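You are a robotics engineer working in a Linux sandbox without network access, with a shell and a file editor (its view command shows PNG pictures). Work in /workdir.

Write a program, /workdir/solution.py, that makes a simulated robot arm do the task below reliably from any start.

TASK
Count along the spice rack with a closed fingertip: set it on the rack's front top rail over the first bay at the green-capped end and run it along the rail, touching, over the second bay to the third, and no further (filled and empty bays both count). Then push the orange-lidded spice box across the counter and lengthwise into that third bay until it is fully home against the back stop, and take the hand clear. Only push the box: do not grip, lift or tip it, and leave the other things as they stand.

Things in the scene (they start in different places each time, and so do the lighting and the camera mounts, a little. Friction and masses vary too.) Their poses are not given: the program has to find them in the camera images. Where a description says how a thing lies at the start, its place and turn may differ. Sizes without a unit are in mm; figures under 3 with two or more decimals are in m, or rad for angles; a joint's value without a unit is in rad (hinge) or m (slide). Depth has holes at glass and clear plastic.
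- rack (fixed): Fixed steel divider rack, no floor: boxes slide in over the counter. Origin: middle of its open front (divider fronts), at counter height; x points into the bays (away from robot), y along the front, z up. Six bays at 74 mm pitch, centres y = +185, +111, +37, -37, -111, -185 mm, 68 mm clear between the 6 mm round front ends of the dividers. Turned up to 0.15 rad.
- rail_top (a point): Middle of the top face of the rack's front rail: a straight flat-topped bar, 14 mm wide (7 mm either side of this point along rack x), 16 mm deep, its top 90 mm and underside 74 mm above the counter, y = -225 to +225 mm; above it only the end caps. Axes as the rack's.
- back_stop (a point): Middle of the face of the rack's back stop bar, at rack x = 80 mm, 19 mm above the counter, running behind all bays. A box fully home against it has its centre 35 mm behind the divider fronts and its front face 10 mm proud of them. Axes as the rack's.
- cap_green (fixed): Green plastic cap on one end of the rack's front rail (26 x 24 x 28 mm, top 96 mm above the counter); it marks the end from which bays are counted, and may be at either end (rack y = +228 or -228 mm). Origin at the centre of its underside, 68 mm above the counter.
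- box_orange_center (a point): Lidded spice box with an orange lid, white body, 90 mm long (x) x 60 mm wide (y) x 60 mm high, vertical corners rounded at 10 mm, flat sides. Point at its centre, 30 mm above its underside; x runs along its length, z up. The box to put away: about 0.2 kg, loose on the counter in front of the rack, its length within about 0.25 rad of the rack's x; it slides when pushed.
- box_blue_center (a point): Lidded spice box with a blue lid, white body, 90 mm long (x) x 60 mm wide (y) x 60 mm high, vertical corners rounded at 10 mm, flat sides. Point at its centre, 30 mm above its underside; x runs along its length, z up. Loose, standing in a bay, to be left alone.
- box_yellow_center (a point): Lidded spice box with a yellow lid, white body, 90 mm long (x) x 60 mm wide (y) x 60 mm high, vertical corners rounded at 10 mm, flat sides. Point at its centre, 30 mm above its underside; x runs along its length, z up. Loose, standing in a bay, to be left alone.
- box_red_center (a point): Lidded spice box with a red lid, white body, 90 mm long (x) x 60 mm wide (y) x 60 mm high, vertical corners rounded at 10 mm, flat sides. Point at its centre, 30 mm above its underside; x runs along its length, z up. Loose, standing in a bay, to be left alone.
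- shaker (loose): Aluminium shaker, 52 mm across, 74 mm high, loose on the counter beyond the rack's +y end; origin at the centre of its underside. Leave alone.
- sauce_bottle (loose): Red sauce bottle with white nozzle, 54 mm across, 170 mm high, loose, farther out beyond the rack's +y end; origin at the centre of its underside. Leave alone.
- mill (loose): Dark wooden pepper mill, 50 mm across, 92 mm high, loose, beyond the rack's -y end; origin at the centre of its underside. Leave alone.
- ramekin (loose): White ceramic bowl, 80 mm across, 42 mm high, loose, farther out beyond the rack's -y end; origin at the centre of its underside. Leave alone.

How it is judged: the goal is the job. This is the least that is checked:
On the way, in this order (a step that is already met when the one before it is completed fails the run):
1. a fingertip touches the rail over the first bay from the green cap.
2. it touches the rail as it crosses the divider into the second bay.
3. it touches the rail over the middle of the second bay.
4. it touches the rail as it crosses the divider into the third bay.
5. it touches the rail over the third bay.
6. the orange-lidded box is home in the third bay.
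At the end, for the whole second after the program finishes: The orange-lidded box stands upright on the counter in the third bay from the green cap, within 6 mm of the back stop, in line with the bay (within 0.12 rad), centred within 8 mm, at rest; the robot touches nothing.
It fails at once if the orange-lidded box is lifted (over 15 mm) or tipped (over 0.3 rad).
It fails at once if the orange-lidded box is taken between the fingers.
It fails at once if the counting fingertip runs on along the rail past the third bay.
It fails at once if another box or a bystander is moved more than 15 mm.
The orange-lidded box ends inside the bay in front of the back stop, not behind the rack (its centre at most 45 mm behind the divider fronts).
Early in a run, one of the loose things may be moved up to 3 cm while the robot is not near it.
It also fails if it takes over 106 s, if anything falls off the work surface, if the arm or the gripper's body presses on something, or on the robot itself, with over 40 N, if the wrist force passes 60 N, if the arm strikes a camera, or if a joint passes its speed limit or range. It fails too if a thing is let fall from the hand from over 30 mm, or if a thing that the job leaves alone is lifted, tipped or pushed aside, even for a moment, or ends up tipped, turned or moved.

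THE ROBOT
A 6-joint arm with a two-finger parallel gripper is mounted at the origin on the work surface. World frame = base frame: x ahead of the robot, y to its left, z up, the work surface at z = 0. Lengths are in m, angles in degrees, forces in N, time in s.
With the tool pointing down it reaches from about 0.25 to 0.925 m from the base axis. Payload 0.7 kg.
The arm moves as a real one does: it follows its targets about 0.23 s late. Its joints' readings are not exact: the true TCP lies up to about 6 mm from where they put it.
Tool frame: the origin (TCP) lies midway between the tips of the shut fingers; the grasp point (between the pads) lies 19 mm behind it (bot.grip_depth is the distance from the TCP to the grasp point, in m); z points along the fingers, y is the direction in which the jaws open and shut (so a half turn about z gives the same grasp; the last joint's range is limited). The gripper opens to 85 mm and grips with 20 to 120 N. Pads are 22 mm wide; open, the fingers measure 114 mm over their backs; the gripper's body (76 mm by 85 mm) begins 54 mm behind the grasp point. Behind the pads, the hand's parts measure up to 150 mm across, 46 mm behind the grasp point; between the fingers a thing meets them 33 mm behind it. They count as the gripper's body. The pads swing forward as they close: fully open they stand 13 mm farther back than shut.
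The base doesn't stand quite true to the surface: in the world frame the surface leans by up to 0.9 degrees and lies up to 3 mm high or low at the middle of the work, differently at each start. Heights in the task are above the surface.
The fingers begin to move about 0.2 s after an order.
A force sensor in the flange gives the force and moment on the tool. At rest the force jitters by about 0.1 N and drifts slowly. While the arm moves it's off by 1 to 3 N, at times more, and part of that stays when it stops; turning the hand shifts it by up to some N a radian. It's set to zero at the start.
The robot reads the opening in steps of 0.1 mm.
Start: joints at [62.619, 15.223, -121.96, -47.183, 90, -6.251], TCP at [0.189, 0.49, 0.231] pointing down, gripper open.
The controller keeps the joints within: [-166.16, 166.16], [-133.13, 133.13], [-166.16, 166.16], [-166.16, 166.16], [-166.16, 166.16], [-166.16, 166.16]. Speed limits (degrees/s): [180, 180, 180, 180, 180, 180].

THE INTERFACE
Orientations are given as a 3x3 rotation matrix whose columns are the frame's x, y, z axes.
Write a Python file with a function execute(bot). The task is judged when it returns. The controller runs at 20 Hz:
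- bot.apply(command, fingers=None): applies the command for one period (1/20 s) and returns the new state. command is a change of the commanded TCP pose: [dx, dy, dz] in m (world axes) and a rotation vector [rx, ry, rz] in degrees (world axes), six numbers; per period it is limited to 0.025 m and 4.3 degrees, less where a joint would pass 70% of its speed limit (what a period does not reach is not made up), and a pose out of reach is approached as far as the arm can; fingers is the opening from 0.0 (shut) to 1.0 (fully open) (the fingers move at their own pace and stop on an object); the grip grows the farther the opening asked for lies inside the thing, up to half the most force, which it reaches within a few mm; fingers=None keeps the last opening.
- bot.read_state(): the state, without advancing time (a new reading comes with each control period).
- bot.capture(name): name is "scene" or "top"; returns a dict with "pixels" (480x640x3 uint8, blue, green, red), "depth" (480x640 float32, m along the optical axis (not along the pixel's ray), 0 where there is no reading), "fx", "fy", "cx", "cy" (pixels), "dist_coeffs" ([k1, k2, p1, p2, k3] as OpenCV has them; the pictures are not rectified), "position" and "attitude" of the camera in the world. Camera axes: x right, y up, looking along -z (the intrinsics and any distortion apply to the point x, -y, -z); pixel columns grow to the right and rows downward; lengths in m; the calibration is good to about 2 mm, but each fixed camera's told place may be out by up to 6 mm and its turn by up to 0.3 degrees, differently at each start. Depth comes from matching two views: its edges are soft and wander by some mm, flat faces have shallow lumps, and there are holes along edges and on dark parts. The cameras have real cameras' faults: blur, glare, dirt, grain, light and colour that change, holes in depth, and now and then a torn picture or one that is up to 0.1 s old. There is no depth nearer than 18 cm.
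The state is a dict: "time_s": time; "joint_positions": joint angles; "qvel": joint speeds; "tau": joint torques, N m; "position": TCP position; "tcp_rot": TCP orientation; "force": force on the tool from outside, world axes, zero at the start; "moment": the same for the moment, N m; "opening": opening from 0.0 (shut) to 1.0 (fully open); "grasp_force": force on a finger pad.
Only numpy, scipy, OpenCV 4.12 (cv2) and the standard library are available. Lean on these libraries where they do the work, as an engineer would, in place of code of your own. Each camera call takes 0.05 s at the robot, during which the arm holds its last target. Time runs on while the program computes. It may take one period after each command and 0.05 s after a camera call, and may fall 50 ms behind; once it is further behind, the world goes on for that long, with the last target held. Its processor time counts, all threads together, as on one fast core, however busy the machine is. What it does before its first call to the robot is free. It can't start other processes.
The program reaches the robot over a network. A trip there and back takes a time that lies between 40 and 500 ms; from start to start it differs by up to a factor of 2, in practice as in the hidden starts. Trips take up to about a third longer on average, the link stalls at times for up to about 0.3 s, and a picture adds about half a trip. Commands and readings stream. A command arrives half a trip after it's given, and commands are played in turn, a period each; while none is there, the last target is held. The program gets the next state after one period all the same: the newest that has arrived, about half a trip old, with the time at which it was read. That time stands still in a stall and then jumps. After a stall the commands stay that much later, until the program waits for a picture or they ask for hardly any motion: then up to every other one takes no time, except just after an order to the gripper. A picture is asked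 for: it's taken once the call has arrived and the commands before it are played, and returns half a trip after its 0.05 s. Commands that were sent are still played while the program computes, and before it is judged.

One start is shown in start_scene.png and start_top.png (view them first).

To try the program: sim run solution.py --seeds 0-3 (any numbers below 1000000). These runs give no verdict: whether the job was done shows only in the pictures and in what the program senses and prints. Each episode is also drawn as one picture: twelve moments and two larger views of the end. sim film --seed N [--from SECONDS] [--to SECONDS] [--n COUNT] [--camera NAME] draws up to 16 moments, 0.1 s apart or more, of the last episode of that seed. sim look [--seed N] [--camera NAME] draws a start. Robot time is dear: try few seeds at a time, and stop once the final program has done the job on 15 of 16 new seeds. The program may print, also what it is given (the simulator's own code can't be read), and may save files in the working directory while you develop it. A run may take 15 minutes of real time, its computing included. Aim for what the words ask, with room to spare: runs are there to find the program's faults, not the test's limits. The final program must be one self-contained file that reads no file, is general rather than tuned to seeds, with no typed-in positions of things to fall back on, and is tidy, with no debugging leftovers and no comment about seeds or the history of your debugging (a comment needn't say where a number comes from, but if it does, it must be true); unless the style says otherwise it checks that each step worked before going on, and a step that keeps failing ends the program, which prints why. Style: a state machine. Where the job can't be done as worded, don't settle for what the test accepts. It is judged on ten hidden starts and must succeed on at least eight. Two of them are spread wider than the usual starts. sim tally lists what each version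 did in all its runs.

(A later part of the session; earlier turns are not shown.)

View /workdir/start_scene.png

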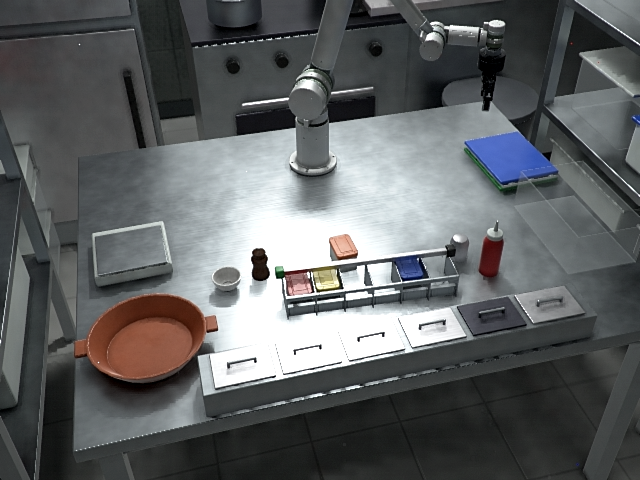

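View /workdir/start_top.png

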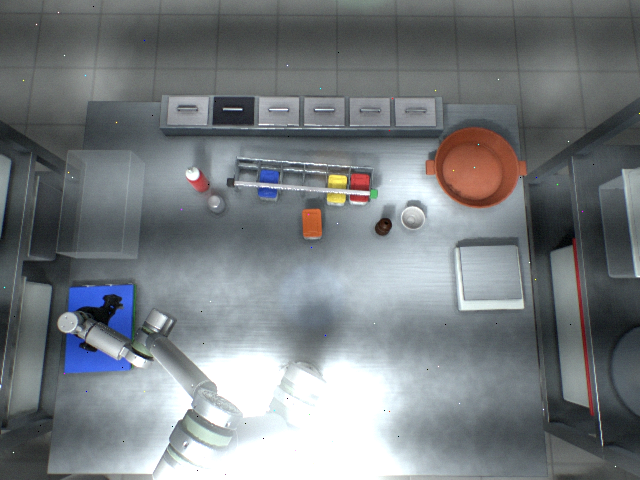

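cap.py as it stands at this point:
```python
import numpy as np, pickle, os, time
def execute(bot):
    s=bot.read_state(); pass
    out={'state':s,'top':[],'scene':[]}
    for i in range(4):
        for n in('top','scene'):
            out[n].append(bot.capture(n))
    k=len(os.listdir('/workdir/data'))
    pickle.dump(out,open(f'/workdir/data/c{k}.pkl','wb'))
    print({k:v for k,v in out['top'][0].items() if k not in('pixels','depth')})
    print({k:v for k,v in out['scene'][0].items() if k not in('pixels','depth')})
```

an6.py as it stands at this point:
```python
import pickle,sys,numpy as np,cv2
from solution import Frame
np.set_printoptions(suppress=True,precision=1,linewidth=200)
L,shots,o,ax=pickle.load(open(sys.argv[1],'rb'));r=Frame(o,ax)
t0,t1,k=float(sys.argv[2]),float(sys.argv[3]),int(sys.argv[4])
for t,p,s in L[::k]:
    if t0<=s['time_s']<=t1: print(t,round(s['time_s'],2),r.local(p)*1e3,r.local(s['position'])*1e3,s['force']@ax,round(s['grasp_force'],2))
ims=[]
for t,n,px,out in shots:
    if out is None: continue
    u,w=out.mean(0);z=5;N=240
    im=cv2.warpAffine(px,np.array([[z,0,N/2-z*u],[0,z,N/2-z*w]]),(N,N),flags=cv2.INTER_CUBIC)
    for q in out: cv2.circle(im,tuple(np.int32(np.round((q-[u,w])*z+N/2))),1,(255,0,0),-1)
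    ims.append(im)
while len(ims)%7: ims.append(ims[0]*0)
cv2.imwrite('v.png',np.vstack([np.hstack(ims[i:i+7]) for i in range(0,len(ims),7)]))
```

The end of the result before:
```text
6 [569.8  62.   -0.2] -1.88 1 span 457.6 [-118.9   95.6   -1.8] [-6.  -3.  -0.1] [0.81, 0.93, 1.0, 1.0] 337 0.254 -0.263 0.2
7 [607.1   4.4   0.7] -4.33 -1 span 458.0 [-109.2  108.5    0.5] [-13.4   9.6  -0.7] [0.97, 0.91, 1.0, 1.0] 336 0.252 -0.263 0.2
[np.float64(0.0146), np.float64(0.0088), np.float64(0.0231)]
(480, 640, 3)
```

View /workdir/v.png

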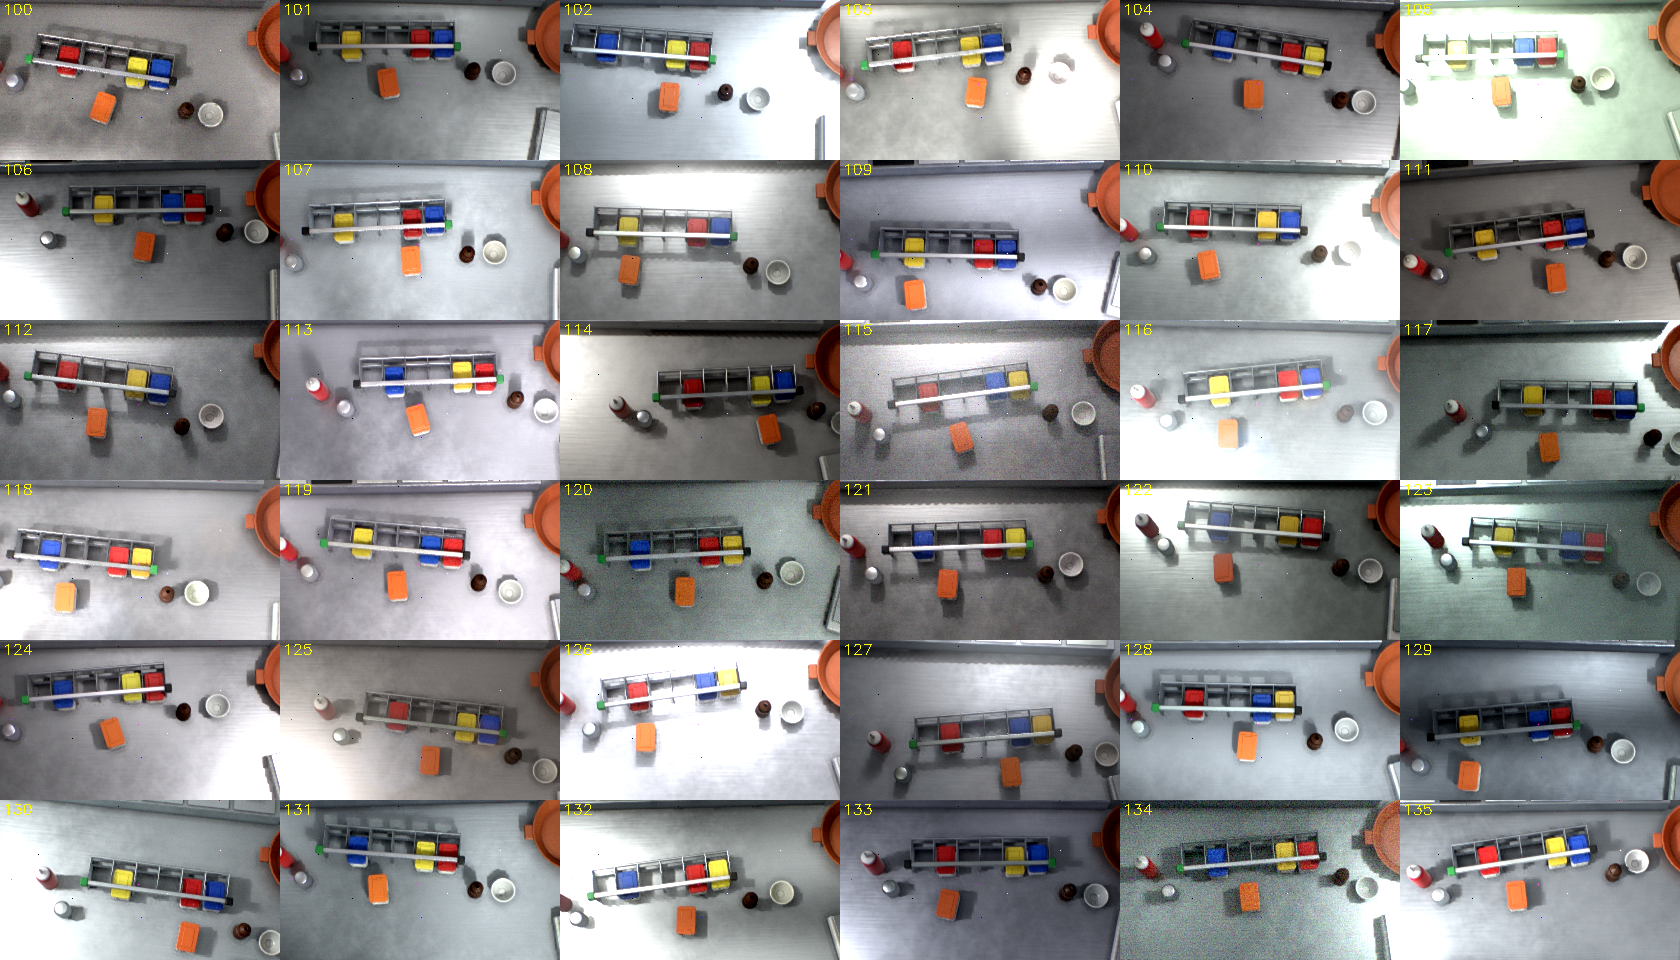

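```bash
cd /workdir; cat solution.py devtail.py > dev.py; sim run dev.py --seeds 105,114,122,123,134 | grep -v drawn
```

```text
seed 105: ran (55.19 s, 0.43 s of it while the program computed)
  peaks (forces smoothed over 0.04 s; joint_speed as a share of its limit): {'wrist_N': 29.88, 'joint_speed': 0.41}
  printed:
    rack [620.3 120.    0.1] 0.1 end -1 scene [-26.6  -6. ]
    survey t=0.0 F=0.0 j3,j4=-122,-47 box [-103.3  -33.4    4.1] cal [-4.  -2.1  0. ] 
    touch_rail t=11.5 F=9.3 j3,j4=-130,-67 box [-103.3  -33.4    4.1] cal [-4.  -2.1  0. ] 
    run_rail t=20.3 F=30.7 j3,j4=-112,-67 box [-103.3  -33.4    4.1] cal [-4.  -2.1 -2.8] fz 9.2 4.4..20.7
    locate_box t=22.5 F=13.9 j3,j4=-128,-64 box [-103.2  -33.1    4.1] cal [-4.  -2.1 -2.8] 
       h=-1.6 l=4 d=0.00 off=11 lean=0 [-102.4  -33.7    4.3] 0 m=0.86
       h=-1.6 l=4 d=0.00 off=11 lean=0 [-102.1  -33.6    3.7] 0 m=0.73
       h=-1.6 l=3 d=0.00 off=12 lean=0 [-103.2  -37.     1.4] 1 m=0.70
    line_up t=27.5 F=6.2 j3,j4=-129,-81 box [-103.2  -37.     1.4] cal [-4.  -7.7 -2.8] 
       h=0.0 l=22 d=0.00 off=4 lean=-0 [-79.1 -39.   -0.4] 1 m=1.00
       h=0.0 l=22 d=0.09 off=-4 lean=-0 [-56.5 -38.1  -0.4] 1 m=1.00
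    approach_bay t=34.1 F=5.2 j3,j4=-142,-94 box [-56.5 -38.1  -0.4] cal [-10.9  -7.7  -2.8] 
    enter_bay t=41.0 F=2.8 j3,j4=-134,-87 box [  7. -37.   0.] cal [-10.9  -7.7  -2.8] 
    seat t=49.4 F=22.4 j3,j4=-134,-130 box [ 35. -37.   0.] cal [-10.9  -7.7  -2.8] 
    inspect t=53.7 F=22.9 j3,j4=-139,-127 box [ 32.7 -37.3  -2.2] cal [-10.9  -7.7  -2.8] 
    Done: the orange-lidded box is home in the third bay.
seed 114: ran (59.05 s, 0.3 s of it while the program computed)
  peaks (forces smoothed over 0.04 s; joint_speed as a share of its limit): {'wrist_N': 34.51, 'joint_speed': 0.32}
  printed:
    rack [ 565.2 -153.2    2.1] 3.4 end 1 scene [-1.2 13.4]
    survey t=0.0 F=0.0 j3,j4=-122,-47 box [-108.6 -127.7    8.9] cal [-0.2  4.7  0. ] 
    touch_rail t=12.4 F=13.0 j3,j4=-134,-64 box [-108.6 -127.7    8.9] cal [-0.2  4.7  0. ] 
    run_rail t=21.2 F=31.6 j3,j4=-123,-64 box [-108.6 -127.7    8.9] cal [-0.2  4.7  0. ] fz 10.8 -0.8..24.1
    RUN_RAIL failed: the fingertip lost the rail
    touch_rail t=30.2 F=13.0 j3,j4=-123,-64 box [-108.6 -127.7    8.9] cal [-0.2  4.7  0. ] 
    run_rail t=39.0 F=31.7 j3,j4=-123,-64 box [-108.6 -127.7    8.9] cal [-0.2  4.7  0. ] fz 10.3 -0.6..24.0
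    RUN_RAIL failed: the fingertip lost the rail
    touch_rail t=48.0 F=13.2 j3,j4=-123,-64 box [-108.6 -127.7    8.9] cal [-0.2  4.7  0. ] 
    run_rail t=56.8 F=31.6 j3,j4=-123,-64 box [-108.6 -127.7    8.9] cal [-0.2  4.7  0. ] fz 10.3 -1.2..23.6
    RUN_RAIL failed: the fingertip lost the rail
    Stopping in RUN_RAIL: the fingertip lost the rail
seed 122: ran (57.86 s, 0.47 s of it while the program computed)
  peaks (forces smoothed over 0.04 s; joint_speed as a share of its limit): {'wrist_N': 21.55, 'joint_speed': 0.41}
  printed:
    rack [616.5 -39.5   0.1] -4.9 end 1 scene [12.4  6.3]
    survey t=0.0 F=0.0 j3,j4=-122,-47 box [-116.    85.7    8.2] cal [ 1.9  2.2 -0. ] 
    touch_rail t=11.9 F=11.3 j3,j4=-127,-67 box [-116.    85.7    8.2] cal [ 1.9  2.2 -0. ] 
    run_rail t=20.7 F=20.7 j3,j4=-113,-67 box [-116.    85.7    8.2] cal [ 1.9  2.2 -5.1] fz 8.0 5.6..14.5
    locate_box t=22.9 F=19.9 j3,j4=-130,-65 box [-116.1   85.7    8.3] cal [ 1.9  2.2 -5.1] 
       h=-1.6 l=25 d=0.00 off=13 lean=0 [-117.8   66.4    2. ] 1 m=0.79
       h=-1.6 l=29 d=0.00 off=3 lean=0 [-118.3   36.9    0.2] 1 m=0.81
    line_up t=29.2 F=3.1 j3,j4=-132,-86 box [-118.3   36.9    0.2] cal [ 1.9  3.5 -5.1] 
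       h=0.0 l=22 d=0.00 off=0 lean=-0 [-103.7   37.2    0.1] 1 m=1.00
       h=0.0 l=22 d=-0.01 off=0 lean=-0 [-81.5  37.1   0. ] 1 m=1.00
       h=0.0 l=22 d=-0.00 off=0 lean=-0 [-59.3  36.8   0.2] 1 m=1.00
    approach_bay t=36.6 F=2.1 j3,j4=-145,-99 box [-59.3  36.8   0.2] cal [ 4.9  3.5 -5.1] 
    enter_bay t=43.8 F=1.7 j3,j4=-134,-87 box [ 7. 37.  0.] cal [ 4.9  3.5 -5.1] 
    seat t=51.9 F=19.8 j3,j4=-133,-129 box [35. 37.  0.] cal [ 4.9  3.5 -5.1] 
    inspect t=56.4 F=20.0 j3,j4=-141,-127 box [31.5 36.6 -0.8] cal [ 4.9  3.5 -5.1] 
    Done: the orange-lidded box is home in the third bay.
seed 123: ran (59.63 s, 0.45 s of it while the program computed)
  peaks (forces smoothed over 0.04 s; joint_speed as a share of its limit): {'wrist_N': 21.15, 'joint_speed': 0.42}
  printed:
    rack [613.3 -29.2  -0.5] -5.0 end -1 scene [-11.8   3.4]
    survey t=0.0 F=0.0 j3,j4=-122,-47 box [-110.1   59.2    3.7] cal [-1.8  1.2  0. ] 
    touch_rail t=11.7 F=8.0 j3,j4=-137,-72 box [-110.1   59.2    3.7] cal [-1.8  1.2  0. ] 
    run_rail t=20.5 F=21.9 j3,j4=-113,-72 box [-110.1   59.2    3.7] cal [-1.8  1.2 -2.2] fz 8.3 5.3..15.3
    locate_box t=22.7 F=18.7 j3,j4=-131,-65 box [-110.2   59.3    3.4] cal [-1.8  1.2 -2.2] 
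       h=-1.6 l=40 d=0.00 off=5 lean=0 [-112.4   30.4   -3.1] 1 m=0.79
       h=-1.6 l=40 d=0.00 off=-3 lean=0 [-111.7  -10.2   -1.7] 1 m=0.82
       h=-1.6 l=27 d=0.00 off=-4 lean=0 [-111.4  -37.1   -1.1] 1 m=0.81
    line_up t=31.5 F=4.2 j3,j4=-134,-87 box [-111.4  -37.1   -1.1] cal [-1.8 -4.3 -2.2] 
       h=0.0 l=22 d=0.00 off=-2 lean=-0 [-85.9 -37.3  -0.6] 1 m=1.00
       h=0.0 l=22 d=0.02 off=-2 lean=-0 [-64.3 -36.7   0.1] 1 m=1.00
       h=0.0 l=8 d=-0.02 off=-2 lean=-0 [-56.2 -36.6   1. ] 1 m=1.00
    approach_bay t=38.5 F=3.9 j3,j4=-145,-98 box [-56.2 -36.6   1. ] cal [-8.7 -4.3 -2.2] 
    enter_bay t=45.3 F=1.7 j3,j4=-136,-88 box [  7. -37.   0.] cal [-8.7 -4.3 -2.2] 
    seat t=53.5 F=17.8 j3,j4=-136,-132 box [ 35. -37.   0.] cal [-8.7 -4.3 -2.2] 
    inspect t=58.2 F=18.3 j3,j4=-146,-129 box [ 50.3 -34.8   0.9] cal [-8.7 -4.3 -2.2] 
    Done: the orange-lidded box is home in the third bay.
seed 134: ran (64.36 s, 0.42 s of it while the program computed)
  peaks (forces smoothed over 0.04 s; joint_speed as a share of its limit): {'wrist_N': 28.89, 'joint_speed': 0.42}
  printed:
    rack [597.7 -43.6  -0.6] 4.6 end 1 scene [-1.3  8.9]
    survey t=0.0 F=0.0 j3,j4=-122,-47 box [-99.1  16.9   1.6] cal [-0.2  3.1  0. ] 
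    touch_rail t=12.4 F=14.2 j3,j4=-129,-64 box [-99.1  16.9   1.6] cal [-0.2  3.1  0. ] 
    run_rail t=21.2 F=29.6 j3,j4=-117,-64 box [-99.1  16.9   1.6] cal [-0.2  3.1 -6.7] fz 10.4 8.5..19.6
    locate_box t=23.4 F=15.8 j3,j4=-133,-66 box [-99.1  16.7   1.8] cal [-0.2  3.1 -6.7] 
       h=1.6 l=20 d=0.06 off=29 lean=0 [-72.6  26.7   1.6] 1 m=0.65
       h=1.6 l=10 d=0.20 off=8 lean=0 [-65.1  36.4 -11.1] 1 m=0.51
       h=1.6 l=10 d=0.20 off=2 lean=0 [-53.3  42.   -5.5] 1 m=0.64
       h=-1.6 l=6 d=-0.20 off=31 lean=0 [-95.4  40.    6.8] 1 m=0.73
       h=-1.6 l=6 d=-0.13 off=33 lean=0 [-105.7   35.5    2.5] 1 m=0.78
    line_up t=36.0 F=4.1 j3,j4=-134,-87 box [-105.7   35.5    2.5] cal [-0.2  5.  -6.7] 
       h=0.0 l=22 d=0.07 off=1 lean=-0 [-90.1  36.7  -1.2] 1 m=0.89
       h=0.0 l=22 d=0.01 off=1 lean=-0 [-68.5  37.2   0.3] 1 m=0.92
       h=0.0 l=12 d=-0.01 off=1 lean=-0 [-56.4  37.    1.1] 1 m=0.96
    approach_bay t=43.3 F=3.8 j3,j4=-147,-101 box [-56.4  37.    1.1] cal [ 2.7  5.  -6.7] 
    enter_bay t=50.1 F=1.7 j3,j4=-137,-90 box [ 7. 37.  0.] cal [ 2.7  5.  -6.7] 
    seat t=58.3 F=18.3 j3,j4=-137,-133 box [35. 37.  0.] cal [ 2.7  5.  -6.7] 
    inspect t=62.9 F=18.8 j3,j4=-144,-131 box [34.2 37.2  0.2] cal [ 2.7  5.  -6.7] 
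    Done: the orange-lidded box is home in the third bay.
5 run
```

```bash
cd /workdir; ls -t logs; sed -i "s/round(s\['grasp_force'\],2))/round(s['grasp_force'],2),s['qvel'][:5])/; s/^while len(ims)%7/if not ims: sys.exit()\nwhile len(ims)%7/" an6.py; python3 an6.py logs/r565*.pkl 12 21.3 3;  python3 an6.py logs/r624*.pkl 11 20.3 5; cp v.png a.png; python3 an6.py logs/r598*.pkl 0 0 3; cp v.png b.png; python3 an6.py logs/r615_-30.pkl 0 0 3; cp v.png c.png; python3 an6.py logs/r615_-42.pkl 0 0 3; python3 -c "
import cv2,numpy as np
cv2.imwrite('v.png',np.vstack([cv2.imread(f) for f in('a.png','b.png','c.png','v.png')]))"
```

View /workdir/v.png

```text
r598_-47.pkl
r615_-31.pkl
r614_-42.pkl
r624_122.pkl
r566_-158.pkl
r536_58.pkl
r593_-96.pkl
r525_-67.pkl
touch_rail 11.04 [  12.4 -179.4   91.9] [  12.7 -179.4   93.8] [ 0.8 -0.   2.6] 1.53 [-0.   0.2  0.  -0.4 -0. ]
touch_rail 11.29 [  12.4 -179.4   91.9] [  12.8 -179.4   93.6] [-2.2  1.   7.5] 4.03 [ 0.   0.1 -0.1 -0.4 -0.1]
run_rail 11.54 [  12.4 -179.3   91.9] [  12.8 -179.4   93.5] [-3.   1.5  8.6] 4.53 [-0. -0.  0.  0.  0.]
run_rail 11.79 [  12.4 -177.3   91.9] [  12.8 -179.4   93.5] [-3.   1.3  8.8] 4.55 [ 0.2  0.   0.   0.1 -0.1]
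run_rail 12.04 [  12.4 -173.    91.9] [  12.8 -179.1   93.6] [-2.5 -3.1  6.1] 3.44 [ 0.3  0.   0.  -0.  -0.6]
run_rail 12.29 [  12.4 -168.2   91.7] [  13.1 -176.7   93.7] [ 2.7 -5.5  4. ] 2.28 [ 1.8 -0.   0.   0.3 -0.1]
run_rail 12.54 [  12.4 -163.5   91.6] [  12.9 -173.1   93.4] [  3.8 -10.8   8.5] 4.57 [ 1.4  0.   0.   0.8 -0.8]
run_rail 12.79 [  12.4 -158.7   91.6] [  12.7 -170.    93.3] [  4.4 -14.6  12.3] 6.53 [ 1.3 -0.  -0.   0.7 -0.8]
run_rail 13.04 [  12.4 -154.    91.7] [  12.7 -166.8   93.1] [  2.4 -18.2  15.5] 8.22 [ 1.4  0.   0.3  1.1 -0.6]
run_rail 13.29 [  12.4 -149.2   92. ] [  12.9 -163.2   93.1] [  1.9 -20.9  18.3] 9.49 [ 1.5  0.   0.4  1.2 -0.5]
run_rail 13.54 [  12.4 -144.5   92.3] [  13.1 -159.4   93. ] [  2.7 -21.8  19.5] 9.95 [ 1.7 -0.4  0.3  1.6  0.2]
run_rail 13.79 [  12.4 -139.7   92.6] [  13.1 -154.1   93.1] [  3.5 -20.   17.4] 9.16 [ 1.8 -0.3  0.3  1.7  0.1]
run_rail 14.04 [  12.4 -135.    92.9] [  12.9 -149.1   93.1] [  3.6 -19.6  17. ] 8.73 [ 1.8 -0.3  0.4  1.6  0.1]
run_rail 14.29 [  12.4 -130.2   93.2] [  12.8 -144.1   93.1] [  3.6 -18.4  16. ] 8.43 [ 1.8 -0.3  0.4  1.6  0. ]
run_rail 14.54 [  12.4 -125.5   93.4] [  12.6 -139.2   93.1] [  3.5 -18.5  15.4] 8.23 [ 1.8 -0.3  0.4  1.6  0.4]
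run_rail 14.79 [  12.4 -120.7   93.6] [  12.5 -134.3   93.1] [  3.4 -17.6  15.2] 8.03 [ 1.8 -0.2  0.4  1.6  0.1]
run_rail 15.04 [  12.4 -116.    93.8] [  12.4 -129.4   93.1] [  3.5 -17.2  14.4] 7.85 [ 1.8 -0.2  0.4  1.6  0.1]
run_rail 15.29 [  12.4 -111.2   94. ] [  12.3 -124.5   93.1] [  3.8 -16.6  14.9] 7.68 [ 1.7 -0.2  0.5  1.6  0.1]
run_rail 15.54 [  12.4 -106.5   94.2] [  12.2 -119.6   93.1] [  3.5 -17.2  14.5] 7.52 [ 1.7 -0.2  0.5  1.6  0.1]
run_rail 15.79 [  12.4 -101.7   94.3] [  12.1 -114.8   93.1] [  3.1 -16.9  14. ] 7.36 [ 1.8 -0.1  0.5  1.6  0.2]
run_rail 16.04 [ 12.4 -97.   94.5] [  12.1 -109.9   93.1] [  3.6 -16.3  13.9] 7.21 [ 1.7 -0.2  0.6  1.7  0.1]
run_rail 16.29 [ 12.4 -92.2  94.6] [  12.  -105.    93.1] [  3.4 -16.   13.1] 7.08 [ 1.8 -0.1  0.6  1.7  0.1]
run_rail 16.54 [ 12.4 -87.5  94.8] [  11.9 -100.2   93.1] [  3.4 -15.3  13.5] 6.94 [ 1.7 -0.1  0.6  1.6  0.1]
run_rail 16.79 [ 12.4 -82.7  94.9] [ 11.8 -95.3  93.1] [  3.6 -14.9  13. ] 6.83 [ 1.7 -0.1  0.6  1.7  0.1]
run_rail 17.04 [ 12.4 -78.   95. ] [ 11.8 -90.5  93.1] [  3.2 -15.2  13. ] 6.72 [ 1.7 -0.   0.7  1.6  0.2]
run_rail 17.29 [ 12.4 -73.2  95.1] [ 11.7 -85.7  93.1] [  3.4 -14.9  12.2] 6.61 [ 1.7 -0.1  0.7  1.7  0.1]
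run_rail 17.54 [ 12.4 -68.5  95.2] [ 11.7 -80.9  93.1] [  3.5 -14.5  12.4] 6.51 [ 1.7 -0.1  0.7  1.6  0.1]
run_rail 17.79 [ 12.4 -63.7  95.3] [ 11.6 -76.   93.1] [  3.  -14.3  12.6] 6.44 [ 1.7 -0.   0.7  1.6  0.1]
run_rail 18.04 [ 12.4 -59.   95.4] [ 11.6 -71.2  93.1] [  3.3 -14.3  11.7] 6.35 [ 1.7 -0.1  0.8  1.6  0.1]
run_rail 18.29 [ 12.4 -54.2  95.5] [ 11.5 -66.4  93.1] [  3.  -14.6  11.6] 6.27 [ 1.7 -0.   0.8  1.6  0.1]
run_rail 18.54 [ 12.4 -49.5  95.6] [ 11.5 -61.6  93.1] [  3.5 -13.9  11.5] 6.21 [1.7 0.  0.9 1.7 0.1]
run_rail 18.79 [ 12.4 -44.7  95.7] [ 11.5 -56.8  93.1] [  3.2 -13.8  11.8] 6.09 [ 1.7 -0.   0.9  1.7  0.2]
run_rail 19.04 [ 12.4 -40.   95.7] [ 11.4 -51.9  93.1] [  3.5 -13.1  10.5] 5.88 [ 1.7 -0.   0.9  1.7  0.2]
run_rail 19.29 [ 12.4 -35.3  95.8] [ 11.3 -47.   93.1] [  3.6 -12.7  10.3] 5.6 [1.7 0.  0.9 1.8 0.3]
run_rail 19.54 [ 12.4 -32.3  95.8] [ 11.2 -41.9  93.1] [  3.1 -12.4   9.5] 5.23 [1.7 0.  0.9 1.6 0.3]
run_rail 19.79 [ 12.4 -31.4  95.8] [ 11.1 -37.6  93.2] [  3.5 -10.9   8.8] 4.85 [ 1.2 -0.   0.6  1.1  0.2]
run_rail 20.04 [ 12.4 -31.4  95.8] [ 11.  -35.2  93.2] [  3.5 -10.2   8.1] 4.63 [ 0.4 -0.   0.2  0.4  0.1]
run_rail 20.29 [ 12.4 -31.4  95.8] [ 11.  -34.7  93.2] [  3.6 -10.4   8.2] 4.58 [ 0.   0.  -0.   0.2  0. ]
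Traceback (most recent call last):
  File "/workdir/an6.py", line 4, in <module>
    L,shots,o,ax=pickle.load(open(sys.argv[1],'rb'));r=Frame(o,ax)
                             ~~~~^^^^^^^^^^^^^^^^^^
FileNotFoundError: [Errno 2] No such file or directory: 'logs/r565*.pkl'
Traceback (most recent call last):
  File "/workdir/an6.py", line 4, in <module>
    L,shots,o,ax=pickle.load(open(sys.argv[1],'rb'));r=Frame(o,ax)
                             ~~~~^^^^^^^^^^^^^^^^^^
FileNotFoundError: [Errno 2] No such file or directory: 'logs/r615_-30.pkl'
Traceback (most recent call last):
  File "/workdir/an6.py", line 4, in <module>
    L,shots,o,ax=pickle.load(open(sys.argv[1],'rb'));r=Frame(o,ax)
                             ~~~~^^^^^^^^^^^^^^^^^^
FileNotFoundError: [Errno 2] No such file or directory: 'logs/r615_-42.pkl'
```

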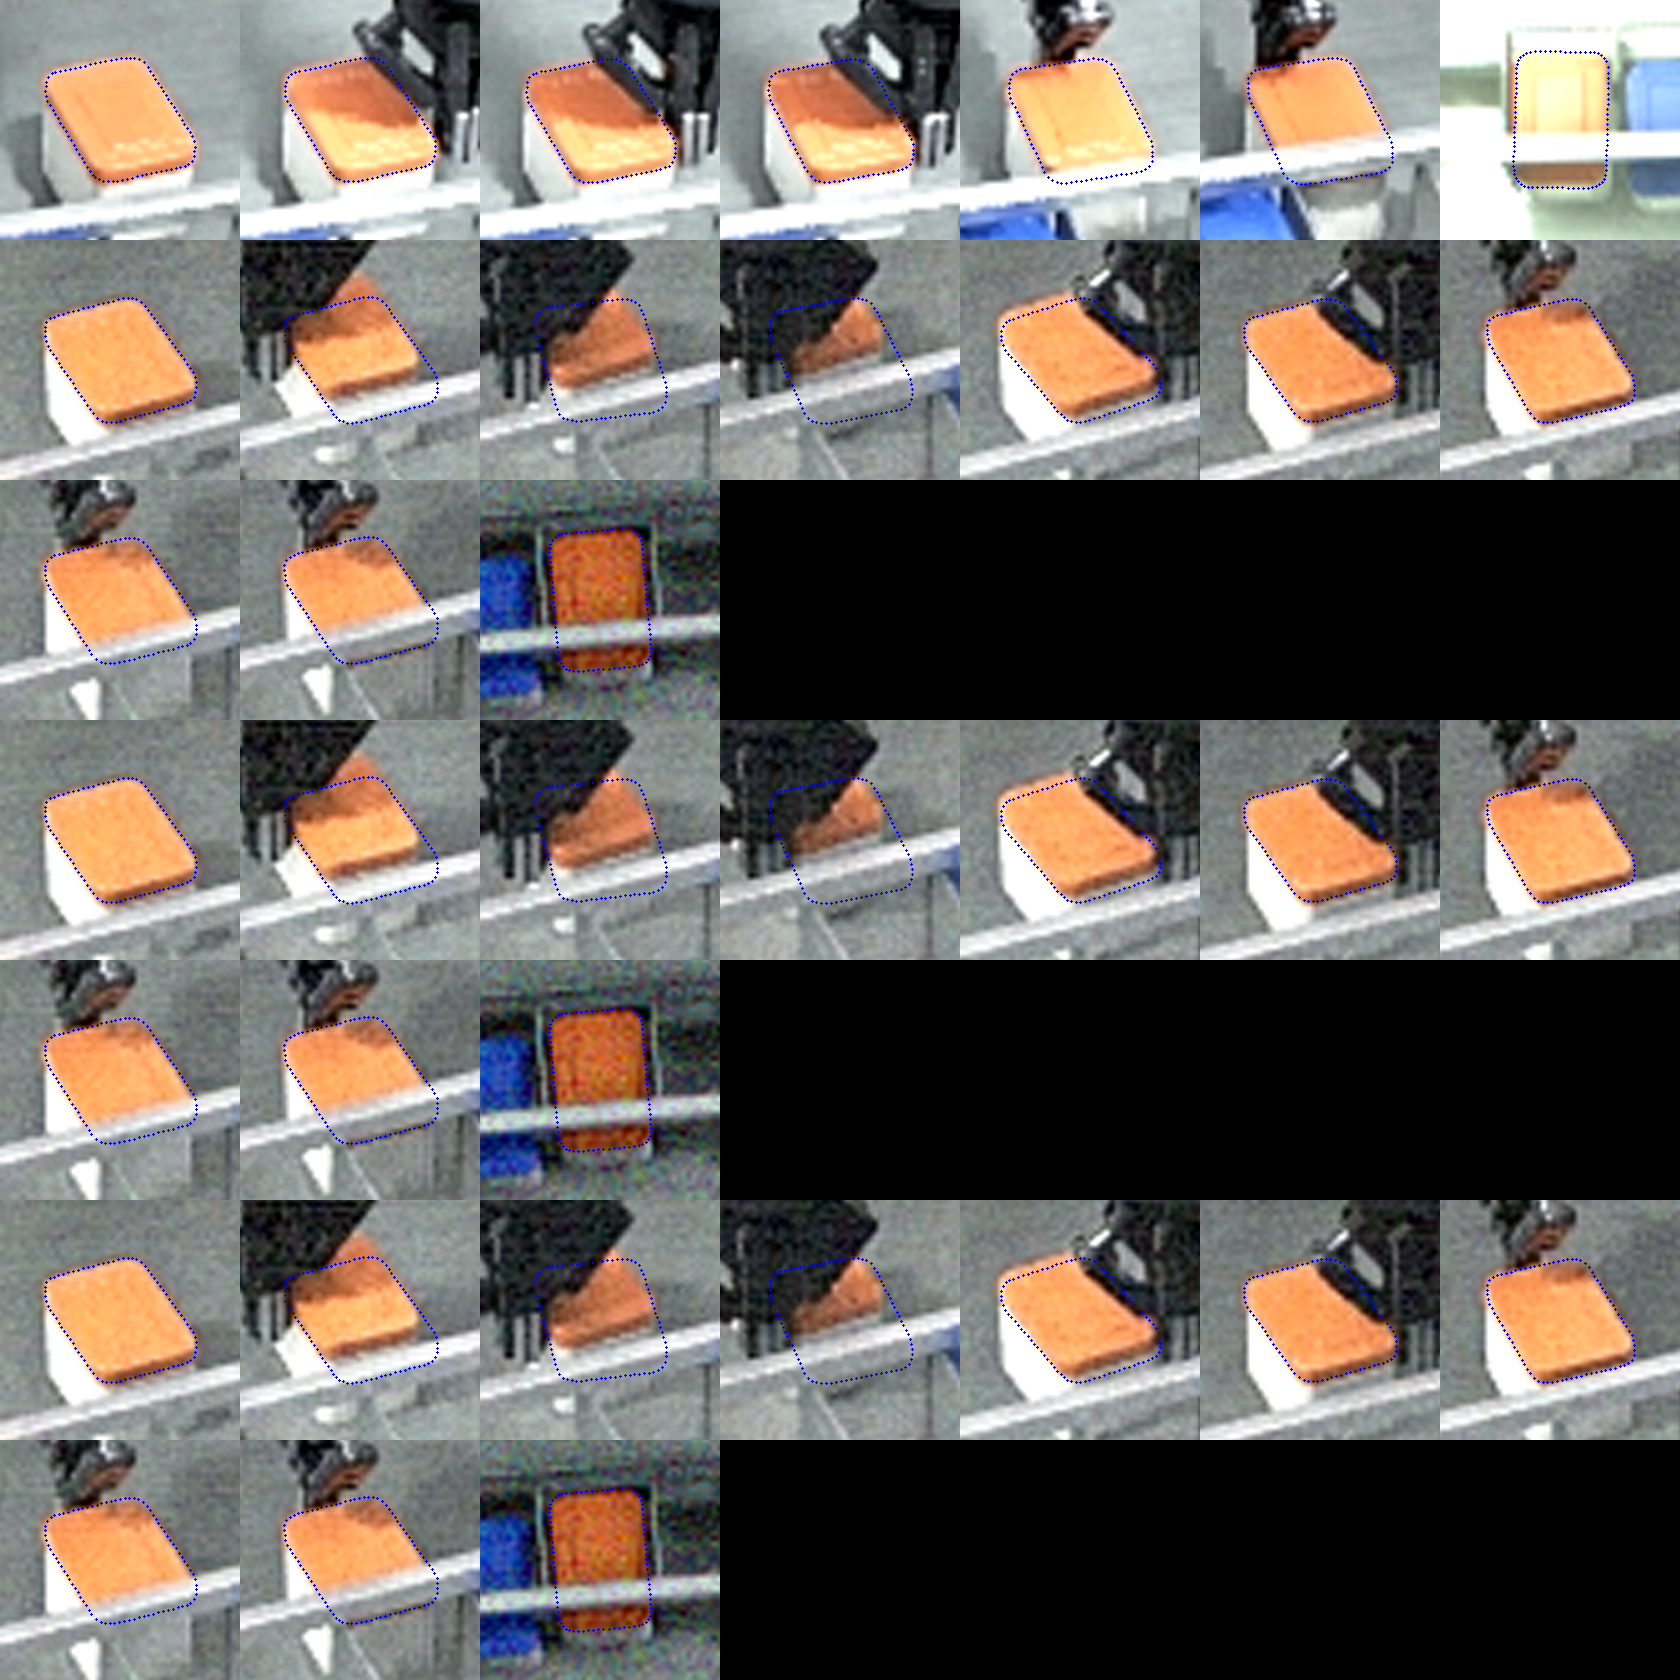

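```bash
cd /workdir; python3 an6.py logs/r566*.pkl 12 21.3 3; sed -i 's/range(4)/range(3)/; /print({k/d' cap.py; for s in 134 123 122 105; do sim run cap.py --seeds $s | head -1; done; ls data
```

```text
touch_rail 12.03 [  5.5 185.   85.4] [  5.8 184.9  87.1] [-4.2 -3.2  3.4] 2.08 [ 0.   0.2 -0.1 -0.5 -0. ]
touch_rail 12.18 [  5.5 185.   85.4] [  5.8 184.9  86.9] [-6.9 -3.4  7.1] 4.13 [ 0.   0.2 -0.1 -0.5  0.1]
touch_rail 12.32 [  5.5 185.   85.4] [  5.8 184.9  86.9] [-7.9 -3.6  9.2] 5.06 [ 0.   0.  -0.1 -0.2  0.1]
run_rail 12.47 [  5.5 184.9  85.4] [  5.9 184.9  86.9] [-8.4 -3.8  9.5] 5.25 [-0.  0.  0. -0.  0.]
run_rail 12.62 [  5.5 184.   85.4] [  5.9 184.9  86.8] [-8.5 -3.7  9.6] 5.3 [ 0. -0.  0. -0.  0.]
run_rail 12.78 [  5.5 182.2  85.5] [  5.9 184.9  86.9] [-8.5 -3.8  9.7] 5.3 [-0.  -0.   0.   0.   0.1]
run_rail 12.93 [  5.5 179.6  85.5] [  5.8 184.8  86.9] [-8.4 -1.2  9.1] 4.95 [-0.2  0.  -0.1  0.   0.2]
run_rail 13.07 [  5.5 176.7  85.5] [  5.9 184.6  86.9] [-6.8  2.7  6. ] 3.67 [-0.6 -0.   0.3 -0.1  0.5]
run_rail 13.22 [  5.5 173.9  85.4] [  6. 183.  87.] [-1.7  3.2  4.2] 2.85 [-1.5 -0.   0.1  0.7  0.2]
run_rail 13.38 [  5.5 171.   85.3] [  5.6 181.3  86.8] [-0.1  6.1  7.7] 4.5 [-1.4  0.   0.   1.   0.9]
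run_rail 13.53 [  5.5 168.2  85.3] [  5.3 179.8  86.7] [-0.9 10.  11.3] 6.28 [-1.4 -0.   0.5  1.8  0.8]
run_rail 13.68 [  5.5 165.3  85.4] [  5.3 178.1  86.6] [-2.2 12.6 14.3] 7.72 [-1.5 -0.   0.6  1.5  0.5]
run_rail 13.82 [  5.5 162.5  85.5] [  5.3 176.1  86.5] [-2.3 14.9 16.1] 8.85 [-1.5 -0.   0.7  1.6  0.4]
run_rail 13.97 [  5.5 159.6  85.7] [  5.4 174.   86.4] [-3.  17.1 18. ] 9.82 [-1.6 -0.1  0.7  1.6  0.2]
run_rail 14.12 [  5.5 156.8  85.9] [  5.5 171.7  86.4] [-3.1 18.1 19.9] 10.7 [-1.6  0.   0.8  1.7  0.4]
run_rail 14.28 [  5.5 153.9  86.2] [  5.6 169.5  86.3] [-3.4 19.6 21.5] 11.56 [-1.6  0.   0.8  1.8  0.1]
run_rail 14.43 [  5.5 151.1  86.4] [  5.7 167.2  86.3] [-3.4 21.1 23. ] 12.4 [-1.6 -0.   0.8  1.8  0.3]
run_rail 14.57 [  5.5 148.2  86.7] [  5.8 164.4  86.4] [-2.9 18.7 20.1] 10.89 [-2.2 -0.2  0.8  2.  -0.1]
run_rail 14.72 [  5.5 145.4  87. ] [  5.8 161.1  86.4] [-1.9 17.6 18.8] 10.27 [-2.  -0.2  0.8  2.  -0.5]
run_rail 14.88 [  5.5 142.5  87.2] [  5.7 157.8  86.4] [-1.3 16.4 17.8] 9.65 [-2.  -0.3  0.9  2.1 -0.6]
run_rail 15.03 [  5.5 139.7  87.3] [  5.6 154.7  86.4] [-1.1 15.6 17.2] 9.19 [-1.9 -0.2  0.8  2.1 -0.5]
run_rail 15.18 [  5.5 136.8  87.5] [  5.4 151.6  86.4] [-1.7 14.6 16.5] 8.84 [-1.8 -0.2  0.8  2.  -0.5]
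run_rail 15.32 [  5.5 134.   87.7] [  5.3 148.6  86.4] [-1.8 14.3 15.8] 8.54 [-1.8 -0.2  0.8  2.  -0.5]
run_rail 15.47 [  5.5 131.1  87.8] [  5.2 145.6  86.4] [-1.7 13.4 14.7] 8.27 [-1.9 -0.2  0.8  1.9 -0.5]
run_rail 15.62 [  5.5 128.3  87.9] [  5.1 142.6  86.5] [-1.5 13.  14.2] 8.03 [-1.8 -0.1  0.9  1.9 -0.4]
run_rail 15.78 [  5.5 125.4  88.1] [  5.  139.6  86.5] [-1.9 12.3 14. ] 7.82 [-1.9 -0.1  0.9  1.9 -0.4]
run_rail 15.93 [  5.5 122.6  88.2] [  4.9 136.7  86.5] [-1.6 12.5 13.5] 7.64 [-1.9 -0.1  0.9  1.8 -0.4]
run_rail 16.07 [  5.5 119.7  88.3] [  4.8 133.7  86.5] [-1.9 11.9 13.9] 7.48 [-1.8 -0.   1.   1.9 -0.3]
run_rail 16.23 [  5.5 116.9  88.4] [  4.7 130.8  86.4] [-1.6 12.  13. ] 7.32 [-1.8 -0.1  0.9  1.8 -0.3]
run_rail 16.38 [  5.5 114.   88.5] [  4.7 127.9  86.5] [-2.  12.  12.9] 7.17 [-1.8 -0.1  0.9  1.9 -0.4]
run_rail 16.52 [  5.5 111.2  88.6] [  4.6 125.   86.5] [-1.9 11.6 12.3] 7.01 [-1.8 -0.1  1.   1.8 -0.3]
run_rail 16.68 [  5.5 108.3  88.6] [  4.6 122.   86.5] [-2.1 10.9 11.8] 6.87 [-1.8 -0.   1.   1.9 -0.4]
run_rail 16.82 [  5.5 105.5  88.7] [  4.5 119.1  86.4] [-1.6 11.  11.8] 6.74 [-1.8  0.   1.   1.8 -0.4]
run_rail 16.98 [  5.5 102.6  88.8] [  4.5 116.2  86.4] [-2.1 10.9 11.5] 6.64 [-1.8 -0.   1.   1.8 -0.2]
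run_rail 17.12 [ 5.5 99.8 88.8] [  4.4 113.3  86.4] [-2.3 10.6 11.6] 6.55 [-1.7 -0.   1.   1.7 -0.3]
run_rail 17.27 [ 5.5 96.9 88.9] [  4.4 110.4  86.4] [-2.3 10.  11.2] 6.42 [-1.8 -0.   1.   1.7 -0.4]
run_rail 17.43 [ 5.5 94.1 88.9] [  4.3 107.5  86.4] [-1.8 10.  11.1] 6.22 [-1.8 -0.   1.1  1.8 -0.4]
run_rail 17.57 [ 5.5 91.2 89. ] [  4.3 104.5  86.4] [-1.5  9.1 10. ] 5.97 [-1.8  0.   1.   1.8 -0.5]
run_rail 17.73 [ 5.5 88.4 89. ] [  4.2 101.5  86.5] [-1.9  8.5  9.6] 5.66 [-1.8  0.   1.2  1.9 -0.5]
run_rail 17.88 [ 5.5 85.5 89. ] [ 4.1 98.4 86.5] [-2.1  8.1  8.9] 5.3 [-1.8  0.   1.1  1.8 -0.5]
run_rail 18.02 [ 5.5 82.7 89. ] [ 4.1 95.3 86.5] [-2.1  7.   7.6] 4.88 [-1.8  0.   1.1  1.8 -0.6]
run_rail 18.18 [ 5.5 79.8 89. ] [ 4.  92.2 86.5] [-2.1  6.5  7.2] 4.41 [-1.8  0.   1.1  1.9 -0.6]
run_rail 18.32 [ 5.5 77.  89. ] [ 3.8 89.  86.5] [-2.  5.  6.] 3.89 [-1.8 -0.   1.2  1.8 -0.6]
run_rail 18.48 [ 5.5 74.1 88.9] [ 3.7 85.8 86.6] [-2.   4.1  5.2] 3.31 [-1.9  0.1  1.2  1.8 -0.7]
run_rail 18.62 [ 5.5 71.3 88.8] [ 3.6 82.6 86.6] [-2.1  3.1  3.6] 2.69 [-1.8  0.   1.1  1.7 -0.7]
run_rail 18.77 [ 5.5 68.4 88.7] [ 3.5 79.1 86.7] [-2.3  2.1  2.7] 2.11 [-2.1  0.   2.2  3.3 -1.7]
run_rail 18.93 [ 5.5 65.6 88.5] [ 3.9 74.  87. ] [-2.2 -1.8 -1.1] 0.0 [-2.4 -0.   2.2  2.3 -0.3]
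run_rail 19.07 [ 5.5 62.7 88.3] [ 4.6 70.4 87.7] [-2.1 -2.  -1.3] 0.0 [-1.7 -0.   1.7  1.8 -0.2]
run_rail 19.23 [ 5.5 59.9 88.1] [ 5.1 67.6 88.1] [-2.4 -2.2 -1.5] 0.0 [-1.5 -0.   1.5  1.6 -0.3]
run_rail 19.38 [ 5.5 57.  87.9] [ 5.4 64.8 88.5] [-1.8 -2.1 -1.6] 0.0 [-1.5 -0.   1.4  1.6 -0.3]
run_rail 19.52 [ 5.5 54.2 87.7] [ 5.6 61.9 88.9] [-2.2 -2.1 -1.4] 0.0 [-1.6  0.   1.2  1.6 -0.3]
run_rail 19.68 [ 5.5 51.3 87.5] [ 5.8 59.  89.2] [-1.9 -1.9 -1.6] 0.0 [-1.6 -0.   1.3  1.5 -0.3]
run_rail 19.82 [ 5.5 48.5 87.3] [ 6.  56.  89.5] [-2.2 -2.2 -1.6] 0.0 [-1.6  0.   1.3  1.6 -0.3]
run_rail 19.98 [ 5.5 45.6 87. ] [ 6.1 53.1 89.9] [-2.4 -2.1 -1.5] 0.0 [-1.6  0.   1.3  1.5 -0.4]
run_rail 20.12 [ 5.5 42.8 86.8] [ 6.  50.3 89.2] [-2.3 -2.3 -2.1] 0.0 [-1.6  1.1  1.3  1.5 -0.4]
run_rail 20.27 [ 5.5 40.2 86.6] [ 5.8 47.6 88.1] [-1.9 -2.1 -1.4] 0.0 [-1.6  0.8  1.3  1.6 -0.4]
run_rail 20.43 [ 5.5 38.4 86.4] [ 5.7 44.8 87.6] [-1.9 -2.3 -1.4] 0.0 [-1.6  0.5  1.3  1.5 -0.3]
run_rail 20.57 [ 5.5 37.3 86.2] [ 5.7 42.1 87.3] [-2.4 -2.5 -1.7] 0.0 [-1.4  0.4  1.2  1.3 -0.3]
run_rail 20.73 [ 5.5 37.  86. ] [ 5.7 39.9 87.1] [-2.  -2.1 -1.6] 0.0 [-1.1  0.3  0.9  1.  -0.2]
run_rail 20.88 [ 5.5 37.  86. ] [ 5.7 38.3 86.8] [-1.9 -2.  -1.9] 0.0 [-0.7  0.3  0.5  0.5 -0.1]
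run_rail 21.02 [ 5.5 37.  86. ] [ 5.7 37.7 86.7] [-2.3 -1.  -0.4] 0.48 [-0.1  0.1  0.2  0.2 -0. ]
run_rail 21.18 [ 5.5 37.  86. ] [ 5.7 37.6 86.6] [-2.6 -0.4  0.4] 0.86 [-0. -0.  0.  0.  0.]
seed 134: ran (3.42 s)
seed 123: ran (3.05 s)
seed 122: ran (3.04 s)
seed 105: ran (3.13 s)
c0.pkl
c1.pkl
c10.pkl
c11.pkl
c2.pkl
c3.pkl
c4.pkl
c5.pkl
c6.pkl
c7.pkl
c8.pkl
c9.pkl
```

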